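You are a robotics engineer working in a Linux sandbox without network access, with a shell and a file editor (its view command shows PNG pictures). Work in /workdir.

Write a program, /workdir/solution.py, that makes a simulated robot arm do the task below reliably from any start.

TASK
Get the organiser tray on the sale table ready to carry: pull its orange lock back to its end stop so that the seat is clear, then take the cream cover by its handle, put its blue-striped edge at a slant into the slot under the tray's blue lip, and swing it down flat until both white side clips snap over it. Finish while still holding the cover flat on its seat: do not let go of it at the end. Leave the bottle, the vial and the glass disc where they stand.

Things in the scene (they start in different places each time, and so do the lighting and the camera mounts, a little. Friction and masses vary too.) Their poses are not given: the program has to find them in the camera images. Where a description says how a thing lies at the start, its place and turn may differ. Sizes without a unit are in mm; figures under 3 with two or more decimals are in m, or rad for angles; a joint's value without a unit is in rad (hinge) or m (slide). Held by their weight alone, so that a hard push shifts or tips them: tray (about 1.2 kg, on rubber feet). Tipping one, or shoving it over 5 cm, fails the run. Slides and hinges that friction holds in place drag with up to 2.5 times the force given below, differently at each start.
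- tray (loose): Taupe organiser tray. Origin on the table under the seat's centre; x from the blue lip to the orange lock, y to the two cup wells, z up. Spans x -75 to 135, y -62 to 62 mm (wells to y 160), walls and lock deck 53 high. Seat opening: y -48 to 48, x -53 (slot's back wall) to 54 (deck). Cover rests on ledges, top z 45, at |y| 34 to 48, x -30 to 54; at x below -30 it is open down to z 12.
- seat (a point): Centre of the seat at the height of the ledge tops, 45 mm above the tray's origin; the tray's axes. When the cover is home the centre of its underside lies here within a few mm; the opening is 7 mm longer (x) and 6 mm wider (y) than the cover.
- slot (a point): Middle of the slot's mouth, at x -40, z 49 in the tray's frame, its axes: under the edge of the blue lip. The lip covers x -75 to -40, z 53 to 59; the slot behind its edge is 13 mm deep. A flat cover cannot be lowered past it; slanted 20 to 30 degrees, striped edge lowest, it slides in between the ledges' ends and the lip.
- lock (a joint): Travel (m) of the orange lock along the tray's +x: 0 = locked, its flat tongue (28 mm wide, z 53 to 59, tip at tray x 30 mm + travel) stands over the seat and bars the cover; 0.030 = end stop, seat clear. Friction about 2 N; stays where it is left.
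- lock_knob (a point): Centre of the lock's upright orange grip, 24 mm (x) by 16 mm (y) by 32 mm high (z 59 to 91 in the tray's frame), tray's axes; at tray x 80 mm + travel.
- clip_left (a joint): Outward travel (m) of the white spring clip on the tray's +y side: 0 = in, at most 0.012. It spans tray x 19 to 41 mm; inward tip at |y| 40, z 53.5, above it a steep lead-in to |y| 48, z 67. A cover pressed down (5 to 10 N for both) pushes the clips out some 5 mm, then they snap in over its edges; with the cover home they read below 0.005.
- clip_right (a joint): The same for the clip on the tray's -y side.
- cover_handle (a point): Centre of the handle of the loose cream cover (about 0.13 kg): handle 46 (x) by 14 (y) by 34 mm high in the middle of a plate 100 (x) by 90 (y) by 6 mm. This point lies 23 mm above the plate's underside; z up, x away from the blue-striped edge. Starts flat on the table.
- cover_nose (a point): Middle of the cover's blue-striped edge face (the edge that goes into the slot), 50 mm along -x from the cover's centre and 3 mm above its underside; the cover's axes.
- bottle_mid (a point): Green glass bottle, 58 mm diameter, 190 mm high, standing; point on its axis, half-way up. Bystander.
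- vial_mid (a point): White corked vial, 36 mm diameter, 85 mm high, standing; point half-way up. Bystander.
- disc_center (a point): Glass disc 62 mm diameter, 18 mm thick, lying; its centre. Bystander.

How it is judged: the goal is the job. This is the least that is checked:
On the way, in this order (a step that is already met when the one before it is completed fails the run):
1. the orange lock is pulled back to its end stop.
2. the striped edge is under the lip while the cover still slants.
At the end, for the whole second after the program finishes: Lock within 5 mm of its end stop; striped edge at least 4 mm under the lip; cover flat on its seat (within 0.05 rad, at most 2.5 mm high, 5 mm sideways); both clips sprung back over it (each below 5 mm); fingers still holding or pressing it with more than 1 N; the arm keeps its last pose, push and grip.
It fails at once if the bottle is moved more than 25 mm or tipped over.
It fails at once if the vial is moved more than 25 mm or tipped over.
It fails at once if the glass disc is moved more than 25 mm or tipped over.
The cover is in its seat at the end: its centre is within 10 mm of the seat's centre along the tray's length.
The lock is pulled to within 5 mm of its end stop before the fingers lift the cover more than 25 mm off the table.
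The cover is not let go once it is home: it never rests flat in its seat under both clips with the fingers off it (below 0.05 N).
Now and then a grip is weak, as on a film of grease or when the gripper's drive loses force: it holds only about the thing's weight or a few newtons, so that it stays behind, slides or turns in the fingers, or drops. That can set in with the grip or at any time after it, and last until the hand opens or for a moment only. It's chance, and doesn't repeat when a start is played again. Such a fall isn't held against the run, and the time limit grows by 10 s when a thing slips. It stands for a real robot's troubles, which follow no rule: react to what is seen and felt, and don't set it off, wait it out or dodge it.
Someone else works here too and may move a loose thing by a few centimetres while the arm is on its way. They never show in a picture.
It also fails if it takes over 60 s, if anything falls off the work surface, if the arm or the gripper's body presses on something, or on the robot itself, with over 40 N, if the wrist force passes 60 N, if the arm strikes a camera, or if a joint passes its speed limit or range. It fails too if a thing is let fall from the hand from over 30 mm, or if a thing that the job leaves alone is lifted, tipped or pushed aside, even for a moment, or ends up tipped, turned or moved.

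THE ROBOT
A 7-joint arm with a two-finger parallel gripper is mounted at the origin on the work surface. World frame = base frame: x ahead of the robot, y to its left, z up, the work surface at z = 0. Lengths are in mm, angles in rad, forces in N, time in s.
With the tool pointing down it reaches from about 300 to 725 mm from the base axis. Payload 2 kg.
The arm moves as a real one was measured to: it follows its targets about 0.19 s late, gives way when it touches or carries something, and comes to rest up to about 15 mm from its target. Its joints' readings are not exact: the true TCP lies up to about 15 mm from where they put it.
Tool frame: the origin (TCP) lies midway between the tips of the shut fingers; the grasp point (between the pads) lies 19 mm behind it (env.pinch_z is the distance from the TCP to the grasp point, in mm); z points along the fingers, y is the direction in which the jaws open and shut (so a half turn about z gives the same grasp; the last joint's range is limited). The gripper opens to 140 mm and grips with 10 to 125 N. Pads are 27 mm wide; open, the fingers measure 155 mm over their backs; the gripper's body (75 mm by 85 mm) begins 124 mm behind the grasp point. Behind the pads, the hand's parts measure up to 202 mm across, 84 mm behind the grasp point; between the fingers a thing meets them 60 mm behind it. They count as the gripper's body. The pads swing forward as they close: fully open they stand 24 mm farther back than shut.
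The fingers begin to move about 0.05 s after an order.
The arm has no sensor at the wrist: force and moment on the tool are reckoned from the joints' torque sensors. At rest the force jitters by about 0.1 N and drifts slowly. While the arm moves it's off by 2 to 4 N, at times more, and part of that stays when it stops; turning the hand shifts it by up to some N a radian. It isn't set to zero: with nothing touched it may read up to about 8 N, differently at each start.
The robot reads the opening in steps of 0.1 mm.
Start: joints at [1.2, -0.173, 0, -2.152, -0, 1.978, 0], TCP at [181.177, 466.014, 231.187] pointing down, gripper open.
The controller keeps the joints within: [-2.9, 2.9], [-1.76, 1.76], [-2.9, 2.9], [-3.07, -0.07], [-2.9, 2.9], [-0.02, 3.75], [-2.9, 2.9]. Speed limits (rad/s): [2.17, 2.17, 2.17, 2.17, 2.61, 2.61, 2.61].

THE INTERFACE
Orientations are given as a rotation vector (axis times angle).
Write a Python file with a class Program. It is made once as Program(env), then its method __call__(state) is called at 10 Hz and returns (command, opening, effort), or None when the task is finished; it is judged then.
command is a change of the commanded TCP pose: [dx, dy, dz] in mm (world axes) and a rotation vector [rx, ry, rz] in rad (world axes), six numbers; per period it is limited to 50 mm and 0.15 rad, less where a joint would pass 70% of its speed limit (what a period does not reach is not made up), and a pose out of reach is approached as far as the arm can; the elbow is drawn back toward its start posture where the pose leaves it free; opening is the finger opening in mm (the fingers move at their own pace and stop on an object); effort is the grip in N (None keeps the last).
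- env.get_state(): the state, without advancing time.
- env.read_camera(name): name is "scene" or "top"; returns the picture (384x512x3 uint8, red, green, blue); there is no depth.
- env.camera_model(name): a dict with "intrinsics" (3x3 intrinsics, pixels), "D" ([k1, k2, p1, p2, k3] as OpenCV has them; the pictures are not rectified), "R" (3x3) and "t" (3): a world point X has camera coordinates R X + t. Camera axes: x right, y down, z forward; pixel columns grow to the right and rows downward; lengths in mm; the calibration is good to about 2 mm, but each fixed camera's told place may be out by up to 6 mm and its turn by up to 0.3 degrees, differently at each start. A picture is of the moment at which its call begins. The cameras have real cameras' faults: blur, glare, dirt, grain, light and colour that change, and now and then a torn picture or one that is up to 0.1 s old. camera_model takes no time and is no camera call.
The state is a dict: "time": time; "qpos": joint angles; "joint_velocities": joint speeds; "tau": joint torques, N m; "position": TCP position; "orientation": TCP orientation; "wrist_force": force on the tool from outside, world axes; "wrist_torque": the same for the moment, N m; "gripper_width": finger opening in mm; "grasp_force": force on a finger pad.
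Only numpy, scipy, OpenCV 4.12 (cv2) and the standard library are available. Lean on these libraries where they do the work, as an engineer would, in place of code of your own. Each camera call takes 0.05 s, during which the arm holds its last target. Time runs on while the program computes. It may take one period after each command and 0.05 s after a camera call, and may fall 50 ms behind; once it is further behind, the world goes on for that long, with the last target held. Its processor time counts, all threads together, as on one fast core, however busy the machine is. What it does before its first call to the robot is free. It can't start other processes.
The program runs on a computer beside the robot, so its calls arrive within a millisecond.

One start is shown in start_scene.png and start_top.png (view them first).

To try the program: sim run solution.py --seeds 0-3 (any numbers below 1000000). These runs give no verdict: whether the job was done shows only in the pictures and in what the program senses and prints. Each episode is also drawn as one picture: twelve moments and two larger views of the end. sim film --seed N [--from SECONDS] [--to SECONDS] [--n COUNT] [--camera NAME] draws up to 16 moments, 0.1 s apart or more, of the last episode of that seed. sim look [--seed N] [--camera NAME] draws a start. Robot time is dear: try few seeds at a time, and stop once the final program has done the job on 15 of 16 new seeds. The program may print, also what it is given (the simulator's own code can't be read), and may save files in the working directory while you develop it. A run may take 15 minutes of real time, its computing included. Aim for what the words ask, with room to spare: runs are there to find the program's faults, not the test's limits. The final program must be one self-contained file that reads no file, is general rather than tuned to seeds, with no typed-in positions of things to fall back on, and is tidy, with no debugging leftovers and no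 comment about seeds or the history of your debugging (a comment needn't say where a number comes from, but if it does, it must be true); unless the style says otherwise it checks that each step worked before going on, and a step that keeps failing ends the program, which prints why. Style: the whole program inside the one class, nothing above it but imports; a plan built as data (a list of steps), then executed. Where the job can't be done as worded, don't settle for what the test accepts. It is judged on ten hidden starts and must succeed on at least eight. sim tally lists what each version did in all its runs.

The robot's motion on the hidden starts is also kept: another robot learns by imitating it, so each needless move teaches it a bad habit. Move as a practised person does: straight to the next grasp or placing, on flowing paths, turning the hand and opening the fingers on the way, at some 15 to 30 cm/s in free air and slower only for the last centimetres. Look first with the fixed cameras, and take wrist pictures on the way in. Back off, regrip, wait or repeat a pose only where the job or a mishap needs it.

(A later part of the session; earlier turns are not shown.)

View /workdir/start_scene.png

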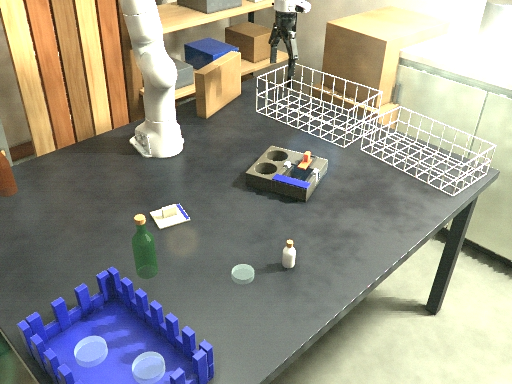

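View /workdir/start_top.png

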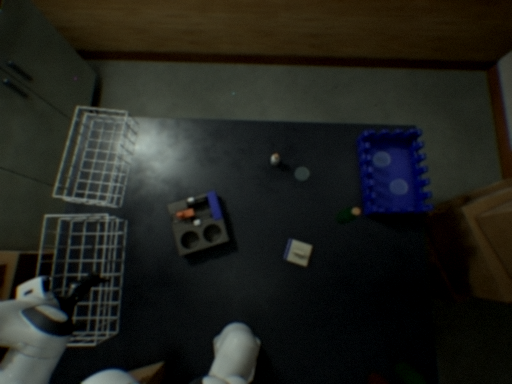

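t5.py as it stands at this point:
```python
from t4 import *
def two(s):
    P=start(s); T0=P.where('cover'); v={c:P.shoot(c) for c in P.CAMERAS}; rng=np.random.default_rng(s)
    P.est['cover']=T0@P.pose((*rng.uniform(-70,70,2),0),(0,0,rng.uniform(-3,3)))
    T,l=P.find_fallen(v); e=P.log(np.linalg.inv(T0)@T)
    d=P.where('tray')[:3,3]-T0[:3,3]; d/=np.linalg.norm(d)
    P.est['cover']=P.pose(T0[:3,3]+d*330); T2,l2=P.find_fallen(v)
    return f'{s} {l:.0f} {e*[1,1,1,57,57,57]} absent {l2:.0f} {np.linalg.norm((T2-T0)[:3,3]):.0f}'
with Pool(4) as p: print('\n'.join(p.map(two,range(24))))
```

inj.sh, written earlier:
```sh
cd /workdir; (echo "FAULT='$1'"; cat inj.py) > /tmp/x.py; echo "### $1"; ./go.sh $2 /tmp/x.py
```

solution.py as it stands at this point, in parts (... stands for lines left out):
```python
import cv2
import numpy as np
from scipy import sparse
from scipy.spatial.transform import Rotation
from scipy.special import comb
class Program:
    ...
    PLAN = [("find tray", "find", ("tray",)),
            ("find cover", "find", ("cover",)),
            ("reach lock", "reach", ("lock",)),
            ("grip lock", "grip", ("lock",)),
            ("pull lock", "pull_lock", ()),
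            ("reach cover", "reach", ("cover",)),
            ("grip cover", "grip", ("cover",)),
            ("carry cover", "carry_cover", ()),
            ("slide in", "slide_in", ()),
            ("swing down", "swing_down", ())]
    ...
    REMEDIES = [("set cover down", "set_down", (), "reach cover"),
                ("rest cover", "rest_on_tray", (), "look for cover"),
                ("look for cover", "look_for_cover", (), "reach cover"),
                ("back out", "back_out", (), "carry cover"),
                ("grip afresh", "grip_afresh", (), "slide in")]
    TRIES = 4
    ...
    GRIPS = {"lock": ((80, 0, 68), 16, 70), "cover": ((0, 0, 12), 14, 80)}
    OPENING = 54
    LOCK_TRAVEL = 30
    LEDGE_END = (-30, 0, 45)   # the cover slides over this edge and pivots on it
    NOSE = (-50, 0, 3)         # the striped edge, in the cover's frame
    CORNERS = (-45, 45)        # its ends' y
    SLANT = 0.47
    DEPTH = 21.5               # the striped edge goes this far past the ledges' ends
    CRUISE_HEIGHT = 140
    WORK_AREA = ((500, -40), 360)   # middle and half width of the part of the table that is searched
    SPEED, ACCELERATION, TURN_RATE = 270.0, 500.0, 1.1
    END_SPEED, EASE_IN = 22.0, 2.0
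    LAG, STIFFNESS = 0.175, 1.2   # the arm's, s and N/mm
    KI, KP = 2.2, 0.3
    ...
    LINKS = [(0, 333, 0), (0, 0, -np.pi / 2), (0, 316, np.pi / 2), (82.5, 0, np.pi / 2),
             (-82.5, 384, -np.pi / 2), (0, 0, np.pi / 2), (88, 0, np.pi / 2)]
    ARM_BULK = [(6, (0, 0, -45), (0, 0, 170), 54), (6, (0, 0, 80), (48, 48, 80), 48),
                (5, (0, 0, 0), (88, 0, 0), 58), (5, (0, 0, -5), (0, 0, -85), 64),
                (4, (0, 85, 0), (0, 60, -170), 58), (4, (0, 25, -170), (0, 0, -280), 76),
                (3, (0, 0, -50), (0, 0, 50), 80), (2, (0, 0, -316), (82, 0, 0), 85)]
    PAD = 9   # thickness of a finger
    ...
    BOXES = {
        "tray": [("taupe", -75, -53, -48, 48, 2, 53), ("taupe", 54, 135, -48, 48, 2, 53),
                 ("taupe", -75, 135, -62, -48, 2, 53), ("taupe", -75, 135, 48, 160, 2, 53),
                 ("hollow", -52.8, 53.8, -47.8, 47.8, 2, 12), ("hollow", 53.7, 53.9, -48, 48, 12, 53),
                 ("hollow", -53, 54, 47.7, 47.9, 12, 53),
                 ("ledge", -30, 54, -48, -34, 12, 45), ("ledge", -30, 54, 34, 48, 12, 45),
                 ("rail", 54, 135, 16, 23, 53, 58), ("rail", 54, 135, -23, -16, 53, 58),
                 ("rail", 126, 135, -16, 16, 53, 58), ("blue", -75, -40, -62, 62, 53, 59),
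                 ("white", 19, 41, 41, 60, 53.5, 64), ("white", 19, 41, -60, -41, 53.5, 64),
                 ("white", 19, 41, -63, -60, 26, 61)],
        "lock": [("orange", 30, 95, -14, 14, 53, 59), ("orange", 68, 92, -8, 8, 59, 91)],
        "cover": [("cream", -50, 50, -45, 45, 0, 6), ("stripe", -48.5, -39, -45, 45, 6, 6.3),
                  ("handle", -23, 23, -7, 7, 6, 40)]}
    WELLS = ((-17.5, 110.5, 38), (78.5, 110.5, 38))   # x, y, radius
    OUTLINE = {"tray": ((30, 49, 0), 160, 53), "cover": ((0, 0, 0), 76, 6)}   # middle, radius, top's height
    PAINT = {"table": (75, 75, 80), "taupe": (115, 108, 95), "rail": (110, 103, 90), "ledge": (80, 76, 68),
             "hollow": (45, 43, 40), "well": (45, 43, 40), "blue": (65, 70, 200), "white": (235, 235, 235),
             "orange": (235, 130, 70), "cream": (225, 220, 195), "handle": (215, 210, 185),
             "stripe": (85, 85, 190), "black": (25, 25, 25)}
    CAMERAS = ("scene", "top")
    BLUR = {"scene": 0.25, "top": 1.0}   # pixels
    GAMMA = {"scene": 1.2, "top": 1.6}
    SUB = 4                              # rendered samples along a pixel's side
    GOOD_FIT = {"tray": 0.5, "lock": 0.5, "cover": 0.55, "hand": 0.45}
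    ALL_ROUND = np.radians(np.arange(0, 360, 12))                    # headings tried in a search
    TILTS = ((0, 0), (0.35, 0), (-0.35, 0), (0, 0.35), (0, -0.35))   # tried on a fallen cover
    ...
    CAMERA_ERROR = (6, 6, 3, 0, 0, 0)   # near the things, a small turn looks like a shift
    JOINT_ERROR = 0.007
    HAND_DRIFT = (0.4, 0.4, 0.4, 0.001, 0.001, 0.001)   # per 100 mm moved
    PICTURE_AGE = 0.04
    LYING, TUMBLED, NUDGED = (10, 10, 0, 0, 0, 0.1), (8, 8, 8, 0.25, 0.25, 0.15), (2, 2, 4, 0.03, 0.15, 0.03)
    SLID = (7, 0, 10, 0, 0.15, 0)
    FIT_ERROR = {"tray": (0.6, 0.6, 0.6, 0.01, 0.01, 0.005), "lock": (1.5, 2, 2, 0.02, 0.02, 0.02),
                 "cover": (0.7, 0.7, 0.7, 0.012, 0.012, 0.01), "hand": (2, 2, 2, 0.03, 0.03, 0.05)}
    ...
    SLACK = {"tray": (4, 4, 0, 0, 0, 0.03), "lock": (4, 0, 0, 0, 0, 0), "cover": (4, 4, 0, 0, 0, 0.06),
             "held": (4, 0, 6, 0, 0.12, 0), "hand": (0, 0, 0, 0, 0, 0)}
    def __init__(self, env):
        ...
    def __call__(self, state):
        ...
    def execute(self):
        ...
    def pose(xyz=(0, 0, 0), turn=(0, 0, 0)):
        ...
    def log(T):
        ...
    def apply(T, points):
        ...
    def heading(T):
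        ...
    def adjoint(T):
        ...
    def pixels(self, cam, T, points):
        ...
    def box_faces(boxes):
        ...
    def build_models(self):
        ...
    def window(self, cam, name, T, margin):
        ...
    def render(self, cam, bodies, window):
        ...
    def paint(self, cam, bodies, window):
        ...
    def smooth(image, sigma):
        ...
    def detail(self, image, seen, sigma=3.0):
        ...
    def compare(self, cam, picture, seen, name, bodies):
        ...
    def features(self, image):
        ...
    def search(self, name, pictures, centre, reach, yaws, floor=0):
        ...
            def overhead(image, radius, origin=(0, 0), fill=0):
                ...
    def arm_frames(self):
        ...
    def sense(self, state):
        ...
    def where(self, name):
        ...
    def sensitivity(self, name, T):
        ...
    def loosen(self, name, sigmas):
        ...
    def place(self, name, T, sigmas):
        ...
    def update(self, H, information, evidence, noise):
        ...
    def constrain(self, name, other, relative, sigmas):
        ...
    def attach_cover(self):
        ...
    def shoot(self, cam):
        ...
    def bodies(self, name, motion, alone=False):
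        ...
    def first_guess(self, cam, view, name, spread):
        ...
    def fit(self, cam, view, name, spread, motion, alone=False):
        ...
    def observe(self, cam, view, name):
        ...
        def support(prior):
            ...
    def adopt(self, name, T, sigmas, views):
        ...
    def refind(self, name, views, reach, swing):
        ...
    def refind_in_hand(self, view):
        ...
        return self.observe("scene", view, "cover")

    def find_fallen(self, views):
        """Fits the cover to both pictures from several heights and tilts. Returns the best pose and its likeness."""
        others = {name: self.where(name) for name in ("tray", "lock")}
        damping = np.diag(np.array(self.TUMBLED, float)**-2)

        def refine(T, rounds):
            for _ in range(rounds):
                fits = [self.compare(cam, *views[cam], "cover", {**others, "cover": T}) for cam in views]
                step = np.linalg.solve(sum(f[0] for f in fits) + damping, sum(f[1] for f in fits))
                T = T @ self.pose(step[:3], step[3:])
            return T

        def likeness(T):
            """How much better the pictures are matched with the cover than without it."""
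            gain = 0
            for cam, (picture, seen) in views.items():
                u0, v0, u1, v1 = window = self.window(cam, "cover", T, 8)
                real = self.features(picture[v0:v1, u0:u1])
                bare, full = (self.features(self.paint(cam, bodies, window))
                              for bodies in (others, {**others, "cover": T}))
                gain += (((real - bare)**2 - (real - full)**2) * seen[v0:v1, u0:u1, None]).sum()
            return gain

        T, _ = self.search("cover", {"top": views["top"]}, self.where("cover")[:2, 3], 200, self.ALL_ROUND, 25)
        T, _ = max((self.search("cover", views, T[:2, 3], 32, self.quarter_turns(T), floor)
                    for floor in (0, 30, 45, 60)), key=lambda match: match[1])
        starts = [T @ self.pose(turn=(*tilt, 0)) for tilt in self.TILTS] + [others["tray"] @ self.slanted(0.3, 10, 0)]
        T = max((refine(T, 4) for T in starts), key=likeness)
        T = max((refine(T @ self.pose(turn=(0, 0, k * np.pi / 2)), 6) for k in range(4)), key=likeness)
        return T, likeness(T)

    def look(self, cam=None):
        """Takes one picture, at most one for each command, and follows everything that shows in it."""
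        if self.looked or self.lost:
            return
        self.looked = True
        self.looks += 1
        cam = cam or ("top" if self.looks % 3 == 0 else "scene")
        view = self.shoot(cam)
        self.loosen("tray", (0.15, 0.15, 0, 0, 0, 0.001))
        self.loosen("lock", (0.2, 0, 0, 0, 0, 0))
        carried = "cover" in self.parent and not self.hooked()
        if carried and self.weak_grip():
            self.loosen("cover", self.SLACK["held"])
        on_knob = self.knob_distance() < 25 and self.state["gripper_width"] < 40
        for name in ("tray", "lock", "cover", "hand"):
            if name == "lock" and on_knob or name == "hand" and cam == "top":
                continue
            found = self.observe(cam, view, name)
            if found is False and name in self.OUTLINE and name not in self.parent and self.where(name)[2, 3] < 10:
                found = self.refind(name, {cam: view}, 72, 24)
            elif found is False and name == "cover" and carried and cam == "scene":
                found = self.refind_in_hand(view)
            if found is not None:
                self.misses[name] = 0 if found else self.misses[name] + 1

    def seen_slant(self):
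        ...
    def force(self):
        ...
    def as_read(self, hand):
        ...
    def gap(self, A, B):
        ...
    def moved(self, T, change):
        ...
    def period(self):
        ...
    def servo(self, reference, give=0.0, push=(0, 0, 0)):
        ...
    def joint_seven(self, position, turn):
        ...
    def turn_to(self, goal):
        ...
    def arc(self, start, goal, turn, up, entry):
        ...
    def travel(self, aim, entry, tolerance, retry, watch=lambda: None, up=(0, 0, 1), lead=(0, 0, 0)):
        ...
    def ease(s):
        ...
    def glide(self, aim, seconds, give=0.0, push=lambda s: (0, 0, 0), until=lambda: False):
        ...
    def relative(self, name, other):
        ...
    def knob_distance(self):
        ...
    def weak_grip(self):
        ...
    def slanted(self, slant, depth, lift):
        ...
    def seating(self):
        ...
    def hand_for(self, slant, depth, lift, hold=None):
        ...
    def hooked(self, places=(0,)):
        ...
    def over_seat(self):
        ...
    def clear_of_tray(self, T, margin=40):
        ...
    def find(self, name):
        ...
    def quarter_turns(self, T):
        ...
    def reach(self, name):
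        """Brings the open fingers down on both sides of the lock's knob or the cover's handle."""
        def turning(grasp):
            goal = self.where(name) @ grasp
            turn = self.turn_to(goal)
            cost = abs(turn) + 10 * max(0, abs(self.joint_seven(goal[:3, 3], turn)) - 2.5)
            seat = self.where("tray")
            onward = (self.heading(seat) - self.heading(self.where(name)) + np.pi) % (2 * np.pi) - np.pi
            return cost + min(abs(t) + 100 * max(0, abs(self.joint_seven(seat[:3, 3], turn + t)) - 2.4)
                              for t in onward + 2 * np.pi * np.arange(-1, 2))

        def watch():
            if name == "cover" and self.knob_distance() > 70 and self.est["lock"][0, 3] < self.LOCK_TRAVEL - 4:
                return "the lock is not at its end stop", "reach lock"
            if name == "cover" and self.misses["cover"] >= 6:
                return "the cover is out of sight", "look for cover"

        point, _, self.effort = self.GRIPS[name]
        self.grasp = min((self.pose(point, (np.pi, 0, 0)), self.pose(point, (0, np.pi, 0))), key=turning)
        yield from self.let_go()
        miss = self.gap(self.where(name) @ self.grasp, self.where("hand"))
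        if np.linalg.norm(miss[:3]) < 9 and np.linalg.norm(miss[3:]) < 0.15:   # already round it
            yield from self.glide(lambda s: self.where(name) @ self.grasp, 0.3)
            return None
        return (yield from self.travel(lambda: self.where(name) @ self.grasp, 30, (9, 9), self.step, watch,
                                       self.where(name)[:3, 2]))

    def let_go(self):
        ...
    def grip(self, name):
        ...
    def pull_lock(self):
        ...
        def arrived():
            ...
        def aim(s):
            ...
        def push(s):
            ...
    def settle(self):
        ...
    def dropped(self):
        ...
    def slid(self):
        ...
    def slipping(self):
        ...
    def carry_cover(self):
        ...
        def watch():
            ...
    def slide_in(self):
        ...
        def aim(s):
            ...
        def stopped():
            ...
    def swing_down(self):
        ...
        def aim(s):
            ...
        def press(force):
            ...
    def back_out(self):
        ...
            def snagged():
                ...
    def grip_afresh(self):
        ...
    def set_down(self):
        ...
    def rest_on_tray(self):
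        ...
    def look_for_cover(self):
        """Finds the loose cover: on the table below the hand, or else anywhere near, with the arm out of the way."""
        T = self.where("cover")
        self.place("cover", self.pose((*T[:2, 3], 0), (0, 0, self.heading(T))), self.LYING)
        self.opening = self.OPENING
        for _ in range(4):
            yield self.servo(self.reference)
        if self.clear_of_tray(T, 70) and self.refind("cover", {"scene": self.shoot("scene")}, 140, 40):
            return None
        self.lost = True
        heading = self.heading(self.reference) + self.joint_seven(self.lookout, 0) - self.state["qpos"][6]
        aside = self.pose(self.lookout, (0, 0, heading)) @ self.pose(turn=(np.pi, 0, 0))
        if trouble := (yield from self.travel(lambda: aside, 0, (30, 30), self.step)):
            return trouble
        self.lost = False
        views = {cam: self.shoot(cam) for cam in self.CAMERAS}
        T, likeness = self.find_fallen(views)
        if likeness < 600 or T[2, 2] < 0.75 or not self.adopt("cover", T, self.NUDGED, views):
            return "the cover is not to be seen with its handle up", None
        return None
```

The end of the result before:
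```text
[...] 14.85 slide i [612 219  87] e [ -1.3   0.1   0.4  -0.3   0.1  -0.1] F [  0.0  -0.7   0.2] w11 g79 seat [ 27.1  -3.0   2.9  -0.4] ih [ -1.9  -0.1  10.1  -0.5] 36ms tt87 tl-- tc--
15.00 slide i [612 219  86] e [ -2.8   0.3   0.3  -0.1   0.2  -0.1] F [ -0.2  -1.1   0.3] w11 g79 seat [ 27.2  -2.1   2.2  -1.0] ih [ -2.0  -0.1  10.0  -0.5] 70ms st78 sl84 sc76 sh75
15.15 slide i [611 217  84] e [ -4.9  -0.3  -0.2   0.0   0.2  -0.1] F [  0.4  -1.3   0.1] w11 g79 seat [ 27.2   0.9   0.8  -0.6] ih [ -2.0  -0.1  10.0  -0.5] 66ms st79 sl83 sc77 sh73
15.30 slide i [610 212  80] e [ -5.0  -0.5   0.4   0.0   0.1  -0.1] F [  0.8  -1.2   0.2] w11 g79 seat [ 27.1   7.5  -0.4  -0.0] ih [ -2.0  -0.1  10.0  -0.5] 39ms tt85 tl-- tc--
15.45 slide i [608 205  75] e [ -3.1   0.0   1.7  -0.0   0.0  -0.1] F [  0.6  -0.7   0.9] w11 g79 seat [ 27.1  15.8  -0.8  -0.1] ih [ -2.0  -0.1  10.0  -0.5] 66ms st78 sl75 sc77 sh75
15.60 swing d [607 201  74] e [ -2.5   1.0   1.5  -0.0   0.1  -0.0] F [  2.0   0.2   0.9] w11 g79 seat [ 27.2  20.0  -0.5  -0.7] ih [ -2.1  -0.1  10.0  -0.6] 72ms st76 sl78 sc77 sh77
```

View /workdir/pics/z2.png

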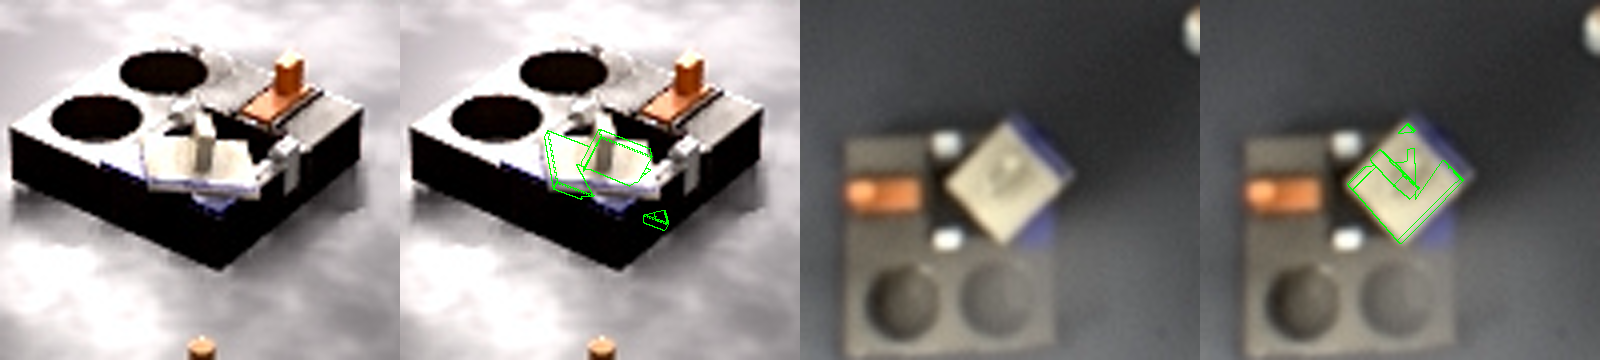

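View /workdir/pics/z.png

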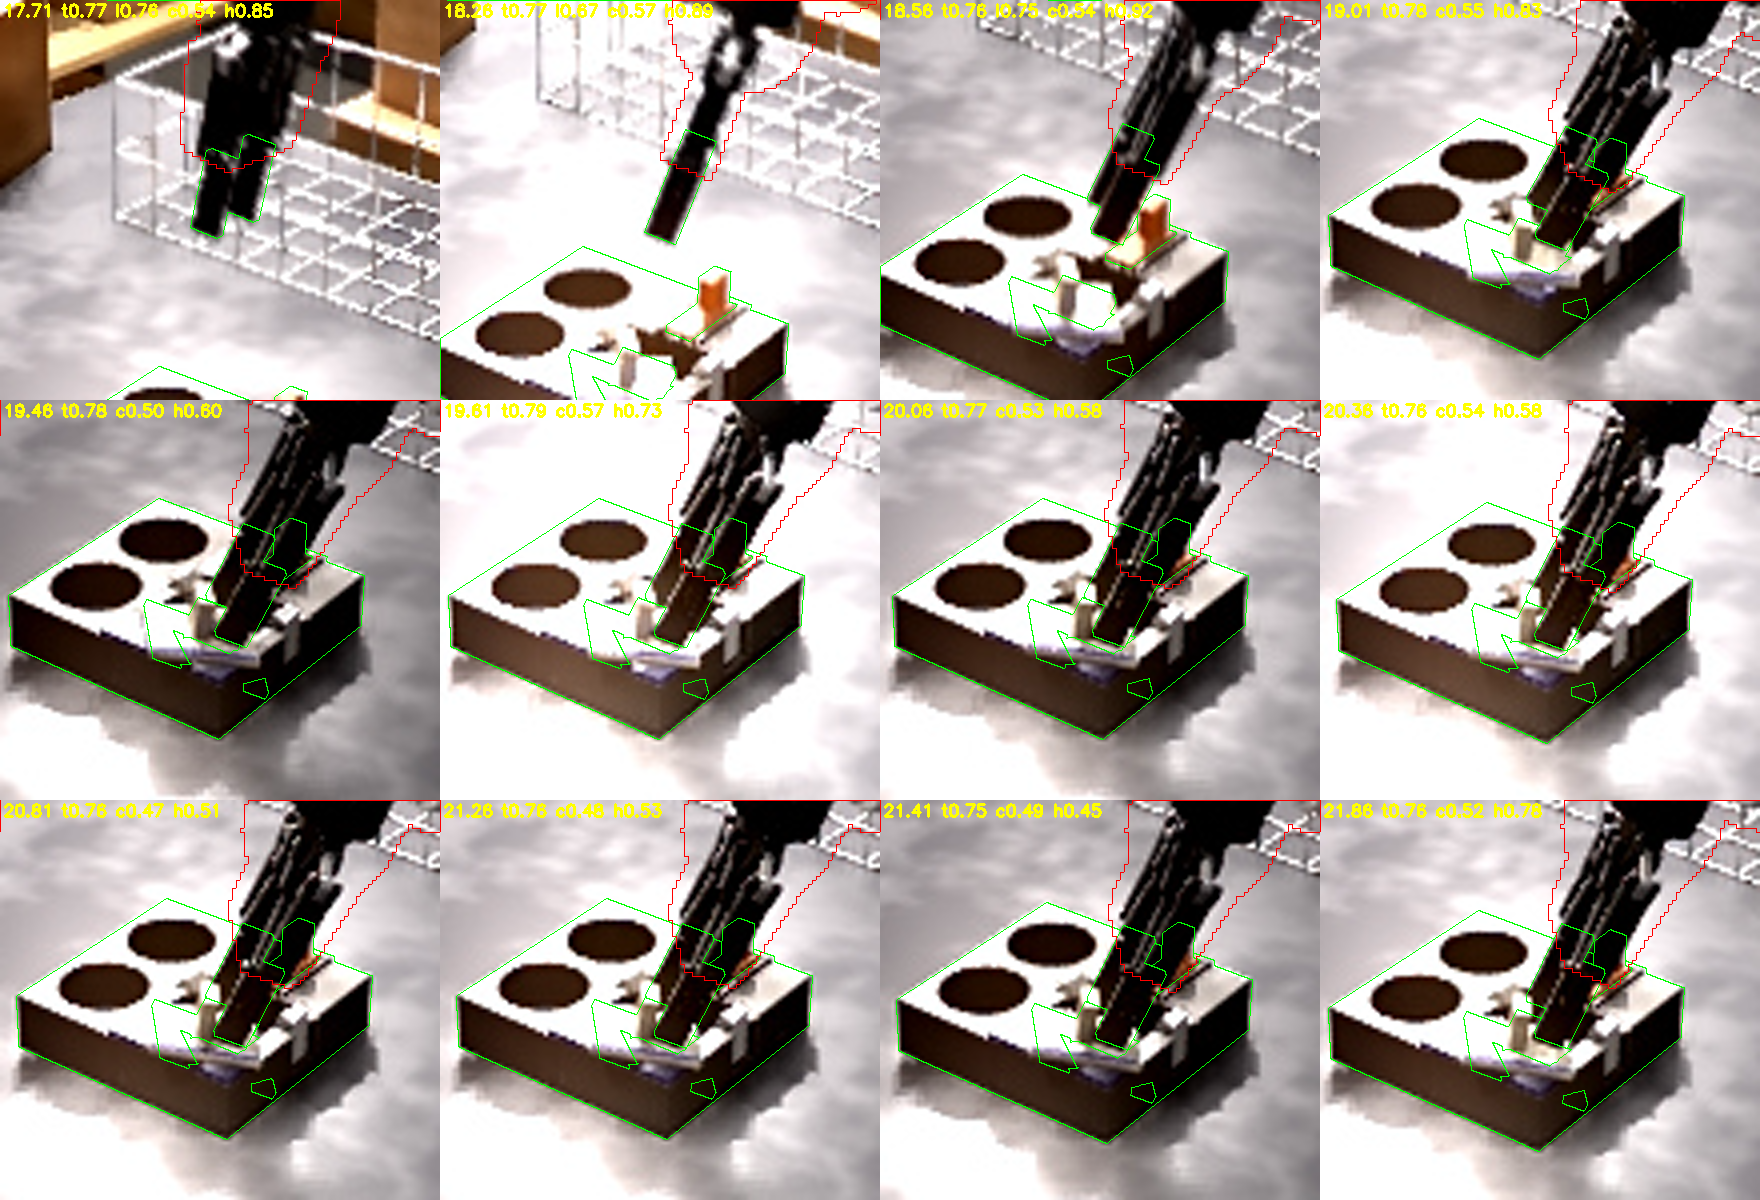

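```bash
cd /workdir && python3 - <<'E'
s=open('solution.py').read()
def rep(a,b,n=1):
    global s
    assert s.count(a)==n,(a,s.count(a)); s=s.replace(a,b)
rep('''            """How much better the pictures are matched with the cover than without it."""
            gain = 0
''','''            """How much better the pictures are matched with the cover than without it; less if it cuts the tray."""
            points = self.apply(np.linalg.inv(others["tray"]) @ T, plate)[:, None]
            sunk = np.minimum(points - solids[..., 0], solids[..., 1] - points).min(2).max()
            gain = -100 * max(0, sunk - 3)
''')
rep('''        damping = np.diag(np.array(self.TUMBLED, float)**-2)
''','''        damping = np.diag(np.array(self.TUMBLED, float)**-2)
        solids = np.reshape([box[1:] for box in self.BOXES["tray"]], (-1, 3, 2))
        plate = [(x, y, 0) for x in range(-50, 51, 10) for y in range(-45, 46, 10)]
''')
rep('''        T, _ = max((self.search("cover", views, T[:2, 3], 32, self.quarter_turns(T), floor)
                    for floor in (0, 30, 45, 60)), key=lambda match: match[1])
        starts = [T @ self.pose(turn=(*tilt, 0)) for tilt in self.TILTS] + [others["tray"] @ self.slanted(0.3, 10, 0)]
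        T = max((refine(T, 4) for T in starts), key=likeness)
        T = max((refine(T @ self.pose(turn=(0, 0, k * np.pi / 2)), 6) for k in range(4)), key=likeness)
''','''        starts = [others["tray"] @ self.slanted(0.3, 10, 0)]
        for floor in (0, 30, 50, 62):
            level, _ = self.search("cover", views, T[:2, 3], 32, self.quarter_turns(T), floor)
            starts += [level @ self.pose(turn=(*tilt, 0)) for tilt in self.TILTS]
        T = max((refine(T, 4) for T in sorted(starts, key=likeness)[-6:]), key=likeness)
        self.dbg=[(likeness(T),self.log(np.linalg.inv(others["tray"])@T)) for T in sorted(starts, key=likeness)[-6:]+[T]]
        turned = [T @ self.pose(turn=(0, 0, k * np.pi / 2)) for k in range(4)]
        T = max(turned + [refine(T, 6) for T in turned], key=likeness)
''')
open('solution.py','w').write(s)
E
python3 fall.py 16 18 22
```

View /workdir/pics/z.png

```text
16 70 17.3667
 score 1330.5295 rel [ 4.95  0.33 56.34 -0.02 -0.33 -0.  ] 1.46s
    333 [13.63 -0.77 62.   -0.01 -0.54  3.07]
    396 [17.61 -0.32 50.   -0.54  0.01  3.07]
    547 [13.63 -0.77 62.    0.    0.    3.11]
    550 [13.63 -0.77 62.   -0.54  0.01  3.07]
    783 [17.61 -0.32 50.    0.    0.    3.11]
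    1238 [ 8.21  0.   56.82  0.   -0.3   0.  ]
    1331 [ 4.95  0.33 56.34 -0.02 -0.33 -0.  ]
18 67 16.1917
 score 1294.5312 rel [ 8.18  2.52 51.06 -0.03 -0.19 -0.02] 1.49s
    313 [ 6.09 -4.22 62.    0.28  0.27 -1.61]
    451 [ 6.09 -4.22 62.   -0.28 -0.27 -1.61]
    461 [ 12.25 -10.71  50.    -0.    -0.    -1.76]
    766 [ 6.09 -4.22 62.    0.27 -0.28 -1.61]
    858 [ 6.09 -4.22 62.   -0.   -0.   -1.62]
    1163 [ 8.21  0.   56.82  0.   -0.3  -0.  ]
    1295 [ 8.18  2.52 51.06 -0.03 -0.19 -0.02]
22 60 15.5333
 score 1127.926 rel [-26.37 -12.7   55.64   0.15   0.1    2.3 ] 1.47s
    483 [-23.5  -14.49  50.     0.     0.     2.34]
    594 [-23.5  -14.49  50.     0.17   0.41   2.31]
    622 [-27.47 -14.07  62.     0.41  -0.17   2.31]
    622 [-23.5  -14.49  50.     0.41  -0.17   2.31]
    704 [-27.47 -14.07  62.     0.17   0.41   2.31]
    889 [-27.47 -14.07  62.     0.     0.     2.34]
    1128 [-26.37 -12.7   55.64   0.15   0.1    2.3 ]
```

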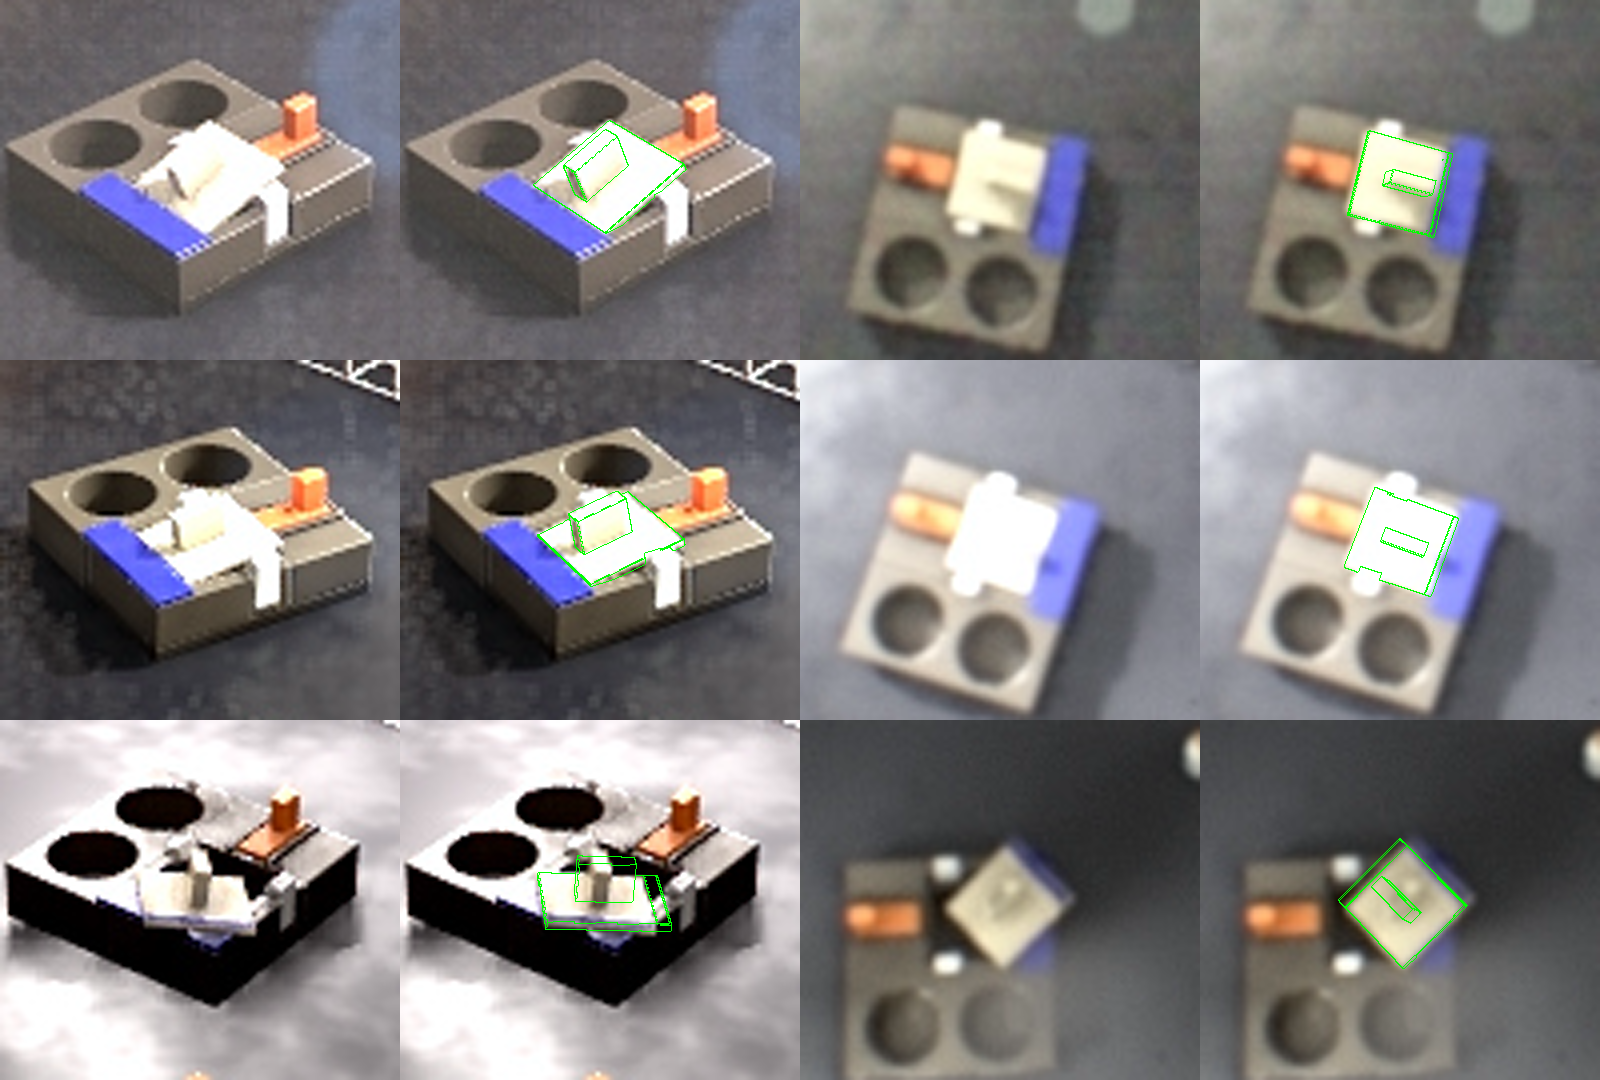

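```bash
cd /workdir && python3 - <<'E'
s=open('solution.py').read()
i=s.index('        self.dbg='); j=s.index('        return T, likeness(T)')
s=s[:i]+'''        square = self.pose((5, 0, 0))   # the middle of the plate's cream part
        turned = [refine(T @ square @ self.pose(turn=(0, 0, k * np.pi / 2)) @ np.linalg.inv(square), 6) for k in range(4)]
        self.dbg=[(likeness(T),np.r_[self.log(np.linalg.inv(others["tray"])@T),[self.compare(cam, *views[cam], "cover", {**others, "cover": T})[2] for cam in views]]) for T in [T]+turned]
        T = max(turned, key=likeness)
'''+s[j:]
open('solution.py','w').write(s)
E
python3 fall.py 16 18 22
```

```text
16 70 17.3667
 score 1327.2742 rel [ 4.76  0.46 56.46 -0.02 -0.32 -0.  ] 1.25s
    1331 [ 4.95  0.33 56.34 -0.02 -0.33 -0.    0.87  0.89]
    1327 [ 4.76  0.46 56.46 -0.02 -0.32 -0.    0.87  0.89]
    333 [12.27 -0.24 55.94 -0.27 -0.21  1.54  0.74  0.81]
    579 [13.61  0.61 59.76  0.51 -0.05 -3.1   0.77  0.85]
    612 [10.82  3.61 58.12  0.19 -0.23 -1.57  0.73  0.79]
18 67 16.1917
 score 1264.2277 rel [ 8.49  3.27 49.61 -0.03 -0.17 -0.02] 1.31s
    1295 [ 8.18  2.52 51.06 -0.03 -0.19 -0.02  0.87  0.83]
    1264 [ 8.49  3.27 49.61 -0.03 -0.17 -0.02  0.88  0.82]
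    828 [13.01  0.29 52.25 -0.13 -0.05  1.55  0.8   0.81]
    811 [11.95 -1.03 54.71 -0.28  0.04  3.12  0.76  0.79]
    305 [15.16  8.58 49.1   0.07 -0.13 -1.57  0.81  0.84]
22 60 15.5333
 score 1042.3702 rel [-34.61 -11.    57.6    0.06   0.18   0.72] 1.17s
    1128 [-26.37 -12.7   55.64   0.15   0.1    2.3    0.43   0.92]
    914 [-25.82 -13.57  54.61   0.26   0.12   2.29   0.44   0.93]
    750 [-24.68  -3.79  51.53  -0.26   0.07  -2.41   0.83   0.93]
    744 [-34.29  -3.82  55.94  -0.11   0.14  -0.85   0.56   0.92]
    1042 [-34.61 -11.    57.6    0.06   0.18   0.72   0.86   0.93]
```

```bash
cd /workdir && python3 - <<'E'
s=open('solution.py').read()
def rep(a,b,n=1):
    global s
    assert s.count(a)==n,(a,s.count(a)); s=s.replace(a,b)
i=s.index('        self.dbg='); j=s.index('        T = max(turned, key')
s=s[:i]+s[j:]
rep('''        def refine(T, rounds):
            for _ in range(rounds):
                fits = [self.compare(cam, *views[cam], "cover", {**others, "cover": T}) for cam in views]
                step = np.linalg.solve(sum(f[0] for f in fits) + damping, sum(f[1] for f in fits))
                T = T @ self.pose(step[:3], step[3:])
            return T
''','''        def refine(T, rounds):
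            for _ in range(rounds):
                fits = [self.compare(cam, *views[cam], "cover", {**others, "cover": T}) for cam in views]
                step = np.linalg.solve(sum(f[0] for f in fits) + damping, sum(f[1] for f in fits))
                T = T @ self.pose(step[:3], step[3:])
            return T, likeness(T) * np.prod([f[2] or 0 for f in fits])
''')
i=s.index('        T = max((refine(T, 4)'); j=s.index('    def look(self')
s=s[:i]+'''        T, _ = max((refine(T, 4) for T in sorted(starts, key=likeness)[-5:]), key=lambda match: match[1])
        square = self.pose((5, 0, 0))   # the middle of the plate's cream part
        turned = [T @ square @ self.pose(turn=(0, 0, k * np.pi / 2)) @ np.linalg.inv(square) for k in range(4)]
        return max((refine(T, 6) for T in turned), key=lambda match: match[1])

'''+s[j:]
rep("Returns the best pose and its likeness.","Returns the best pose and its score.")
rep('''        T, likeness = self.find_fallen(views)
        if likeness < 600 or''','''        T, score = self.find_fallen(views)
        if score < 400 or''')
rep('''        return (yield from self.travel(lambda: self.where(name) @ self.grasp, 30, (9, 9), self.step, watch,
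''','''        retry = "look for cover" if self.where(name)[2, 3] > 10 else self.step   # on the tray it is hard to make out
        return (yield from self.travel(lambda: self.where(name) @ self.grasp, 30, (9, 9), retry, watch,
''')
open('solution.py','w').write(s)
E
python3 fall.py 16 18 22; python3 t5.py | awk '{printf "%s %s | ", $0, ""; if(NR%2==0) print ""}'; bash inj.sh dropwall 22; python3 summ.py 22
```

```text
16 70 17.3667
 score 1023.3647 rel [ 4.76  0.46 56.46 -0.02 -0.32 -0.  ] 1.10s
18 67 16.1917
 score 903.48206 rel [ 8.49  3.27 49.61 -0.03 -0.17 -0.02] 1.03s
22 60 15.5333
 score 838.81067 rel [-34.61 -11.    57.6    0.06   0.18   0.72] 1.10s
0 1326 [-0.5 -0.2 -0.4 -0.5  0.4  0.1] absent -282 254  | 1 1620 [-0.5  0.   0.   0.5 -2.2  0.5] absent -0 488  | 
2 1693 [-0.2 -0.   0.1 -0.7  1.   0.1] absent -0 414  | 3 1753 [ 0.6  0.8  1.4 -0.2 -0.1 -0.1] absent -0 329  | 
4 1489 [-0.4  0.1 -0.2  2.2  0.1 -0.2] absent -0 362  | 5 1688 [ 0.2 -0.   0.7  2.1 -0.8 -0.5] absent -0 267  | 
6 1577 [-0.1 -0.2 -0.2  0.2 -0.   0.2] absent -0 461  | 7 1411 [ 0.3  0.3  0.5 -0.4  0.1 -0.4] absent -0 323  | 
8 1592 [-0.5  0.   1.4  0.3 -1.   0.1] absent -880 523  | 9 1336 [ 0.5  0.1  0.9 -0.4  0.8  0.2] absent -0 353  | 
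10 1713 [-0.3 -0.2  0.2 -0.  -0.6 -0.1] absent -264 360  | 11 2010 [ 0.2  0.5  0.9 -1.1  0.2 -0.1] absent -0 498  | 
12 1815 [ 1.8 -0.2  0.7  0.8  1.5 -0.1] absent -305 545  | 13 1616 [ 0.2 -0.   0.9  0.5  1.4 -0.1] absent -0 317  | 
14 1455 [ 0.1  0.2 -0.3 -0.3 -0.3  0.4] absent -0 538  | 15 1924 [ 0.3  0.4  0.1 -0.9  0.5 -0.2] absent -242 508  | 
16 1672 [-0.   0.4  0.5 -0.3  0.9  0.1] absent -0 403  | 17 1880 [ 0.1 -0.2  0.2  1.6 -0.  -0.1] absent -285 479  | 
18 1527 [ 1.6  0.6 -1.9 -0.  -0.2 -0.5] absent -0 398  | 19 1652 [-0.1 -0.1  0.5  1.1 -0.1  0.1] absent -0 344  | 
20 2002 [ 0.1 -0.2  1.1 -0.6  0.1 -0.1] absent -0 558  | 21 1566 [ 0.3  0.1  0.3 -0.1 -0.1 -0.1] absent -0 331  | 
22 1336 [-0.   0.3  0.6 -0.2  0.7 -0.2] absent -282 349  | 23 1921 [ 0.   0.1 -0.1  0.6 -0.2  0. ] absent -0 531  | 
### dropwall
seed 22: ran (45.88 s, 2.38 s of it while the program computed)
  peaks : {'wrist_N': 16.28, 'joint_speed': 0.49}
    12.1 s, carry cover: the cover has slipped out
    25.3 s, slide in: the edge is only 14 mm past the ledges
    31.6 s, slide in: the edge is only 14 mm past the ledges
    38.8 s, slide in: the edge is only -6 mm past the ledges
    42.4 s, carry cover: bumped into something
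    44.1 s, slide in: the edge is only -6 mm past the ledges
    Stopped: 'slide in' cannot be completed.
seed 22 drawn, picture: /workdir/pics/film_60_22.png
1 run

== 22 griploc@3.8 pullloc@4.2 reachco@5.4 gripcov@8.8 carryco@9.2 lookfor@12.1 reachco@15.6 gripcov@20.1 carryco@20.5 slidein@23.5 backout@25.3 carryco@28.4 slidein@30.6 backout@31.6 carryco@34.7 slidein@44.1
  knob [ 0.4 -1.7 -0.5] -> [ 2.6 -0.2 -2.1] he [-7.4  5.4 -2.6] lock 3.7 end 30.0 later 31.8 tray moved 1.7 maxF 16.3
  inhand [-3.7 -0.  11.1] he [-2.7  4.4 -2.6]
  inhand [-1.8  0.  12.1] he [-3.8  2.9 -1.3]
   slide in seat [26.8 -4.3  6.6  0.9] F [0.2 0.2 1.1] ih [-2.8  0.1 11.9] 0.2 lock 32.8
  inhand [-6.   0.2  4.8] he [-4.8  3.8 -0.5]
   slide in seat [26.5 -2.1  7.   3.4] F [ 6.  -0.4  0.7] ih [-5.   0.2  4.2] 5.1 lock 34.7
  inhand [-4.6  0.2  3.8] he [-5.   2.9 -3.4]
   slide in seat [27.1 -5.6  6.1  4.9] F [  0.1  -5.1 -10.2] ih [-4.3  0.2  2.9] 6.2 lock 31.8
   slide maxF [ 6.2  5.1 10.2] tray moved 33.6 q7 3.0 1.6 minq {'tray': 0.75, 'lock': 0.59, 'cover': 0.55, 'hand': 0.53}
```

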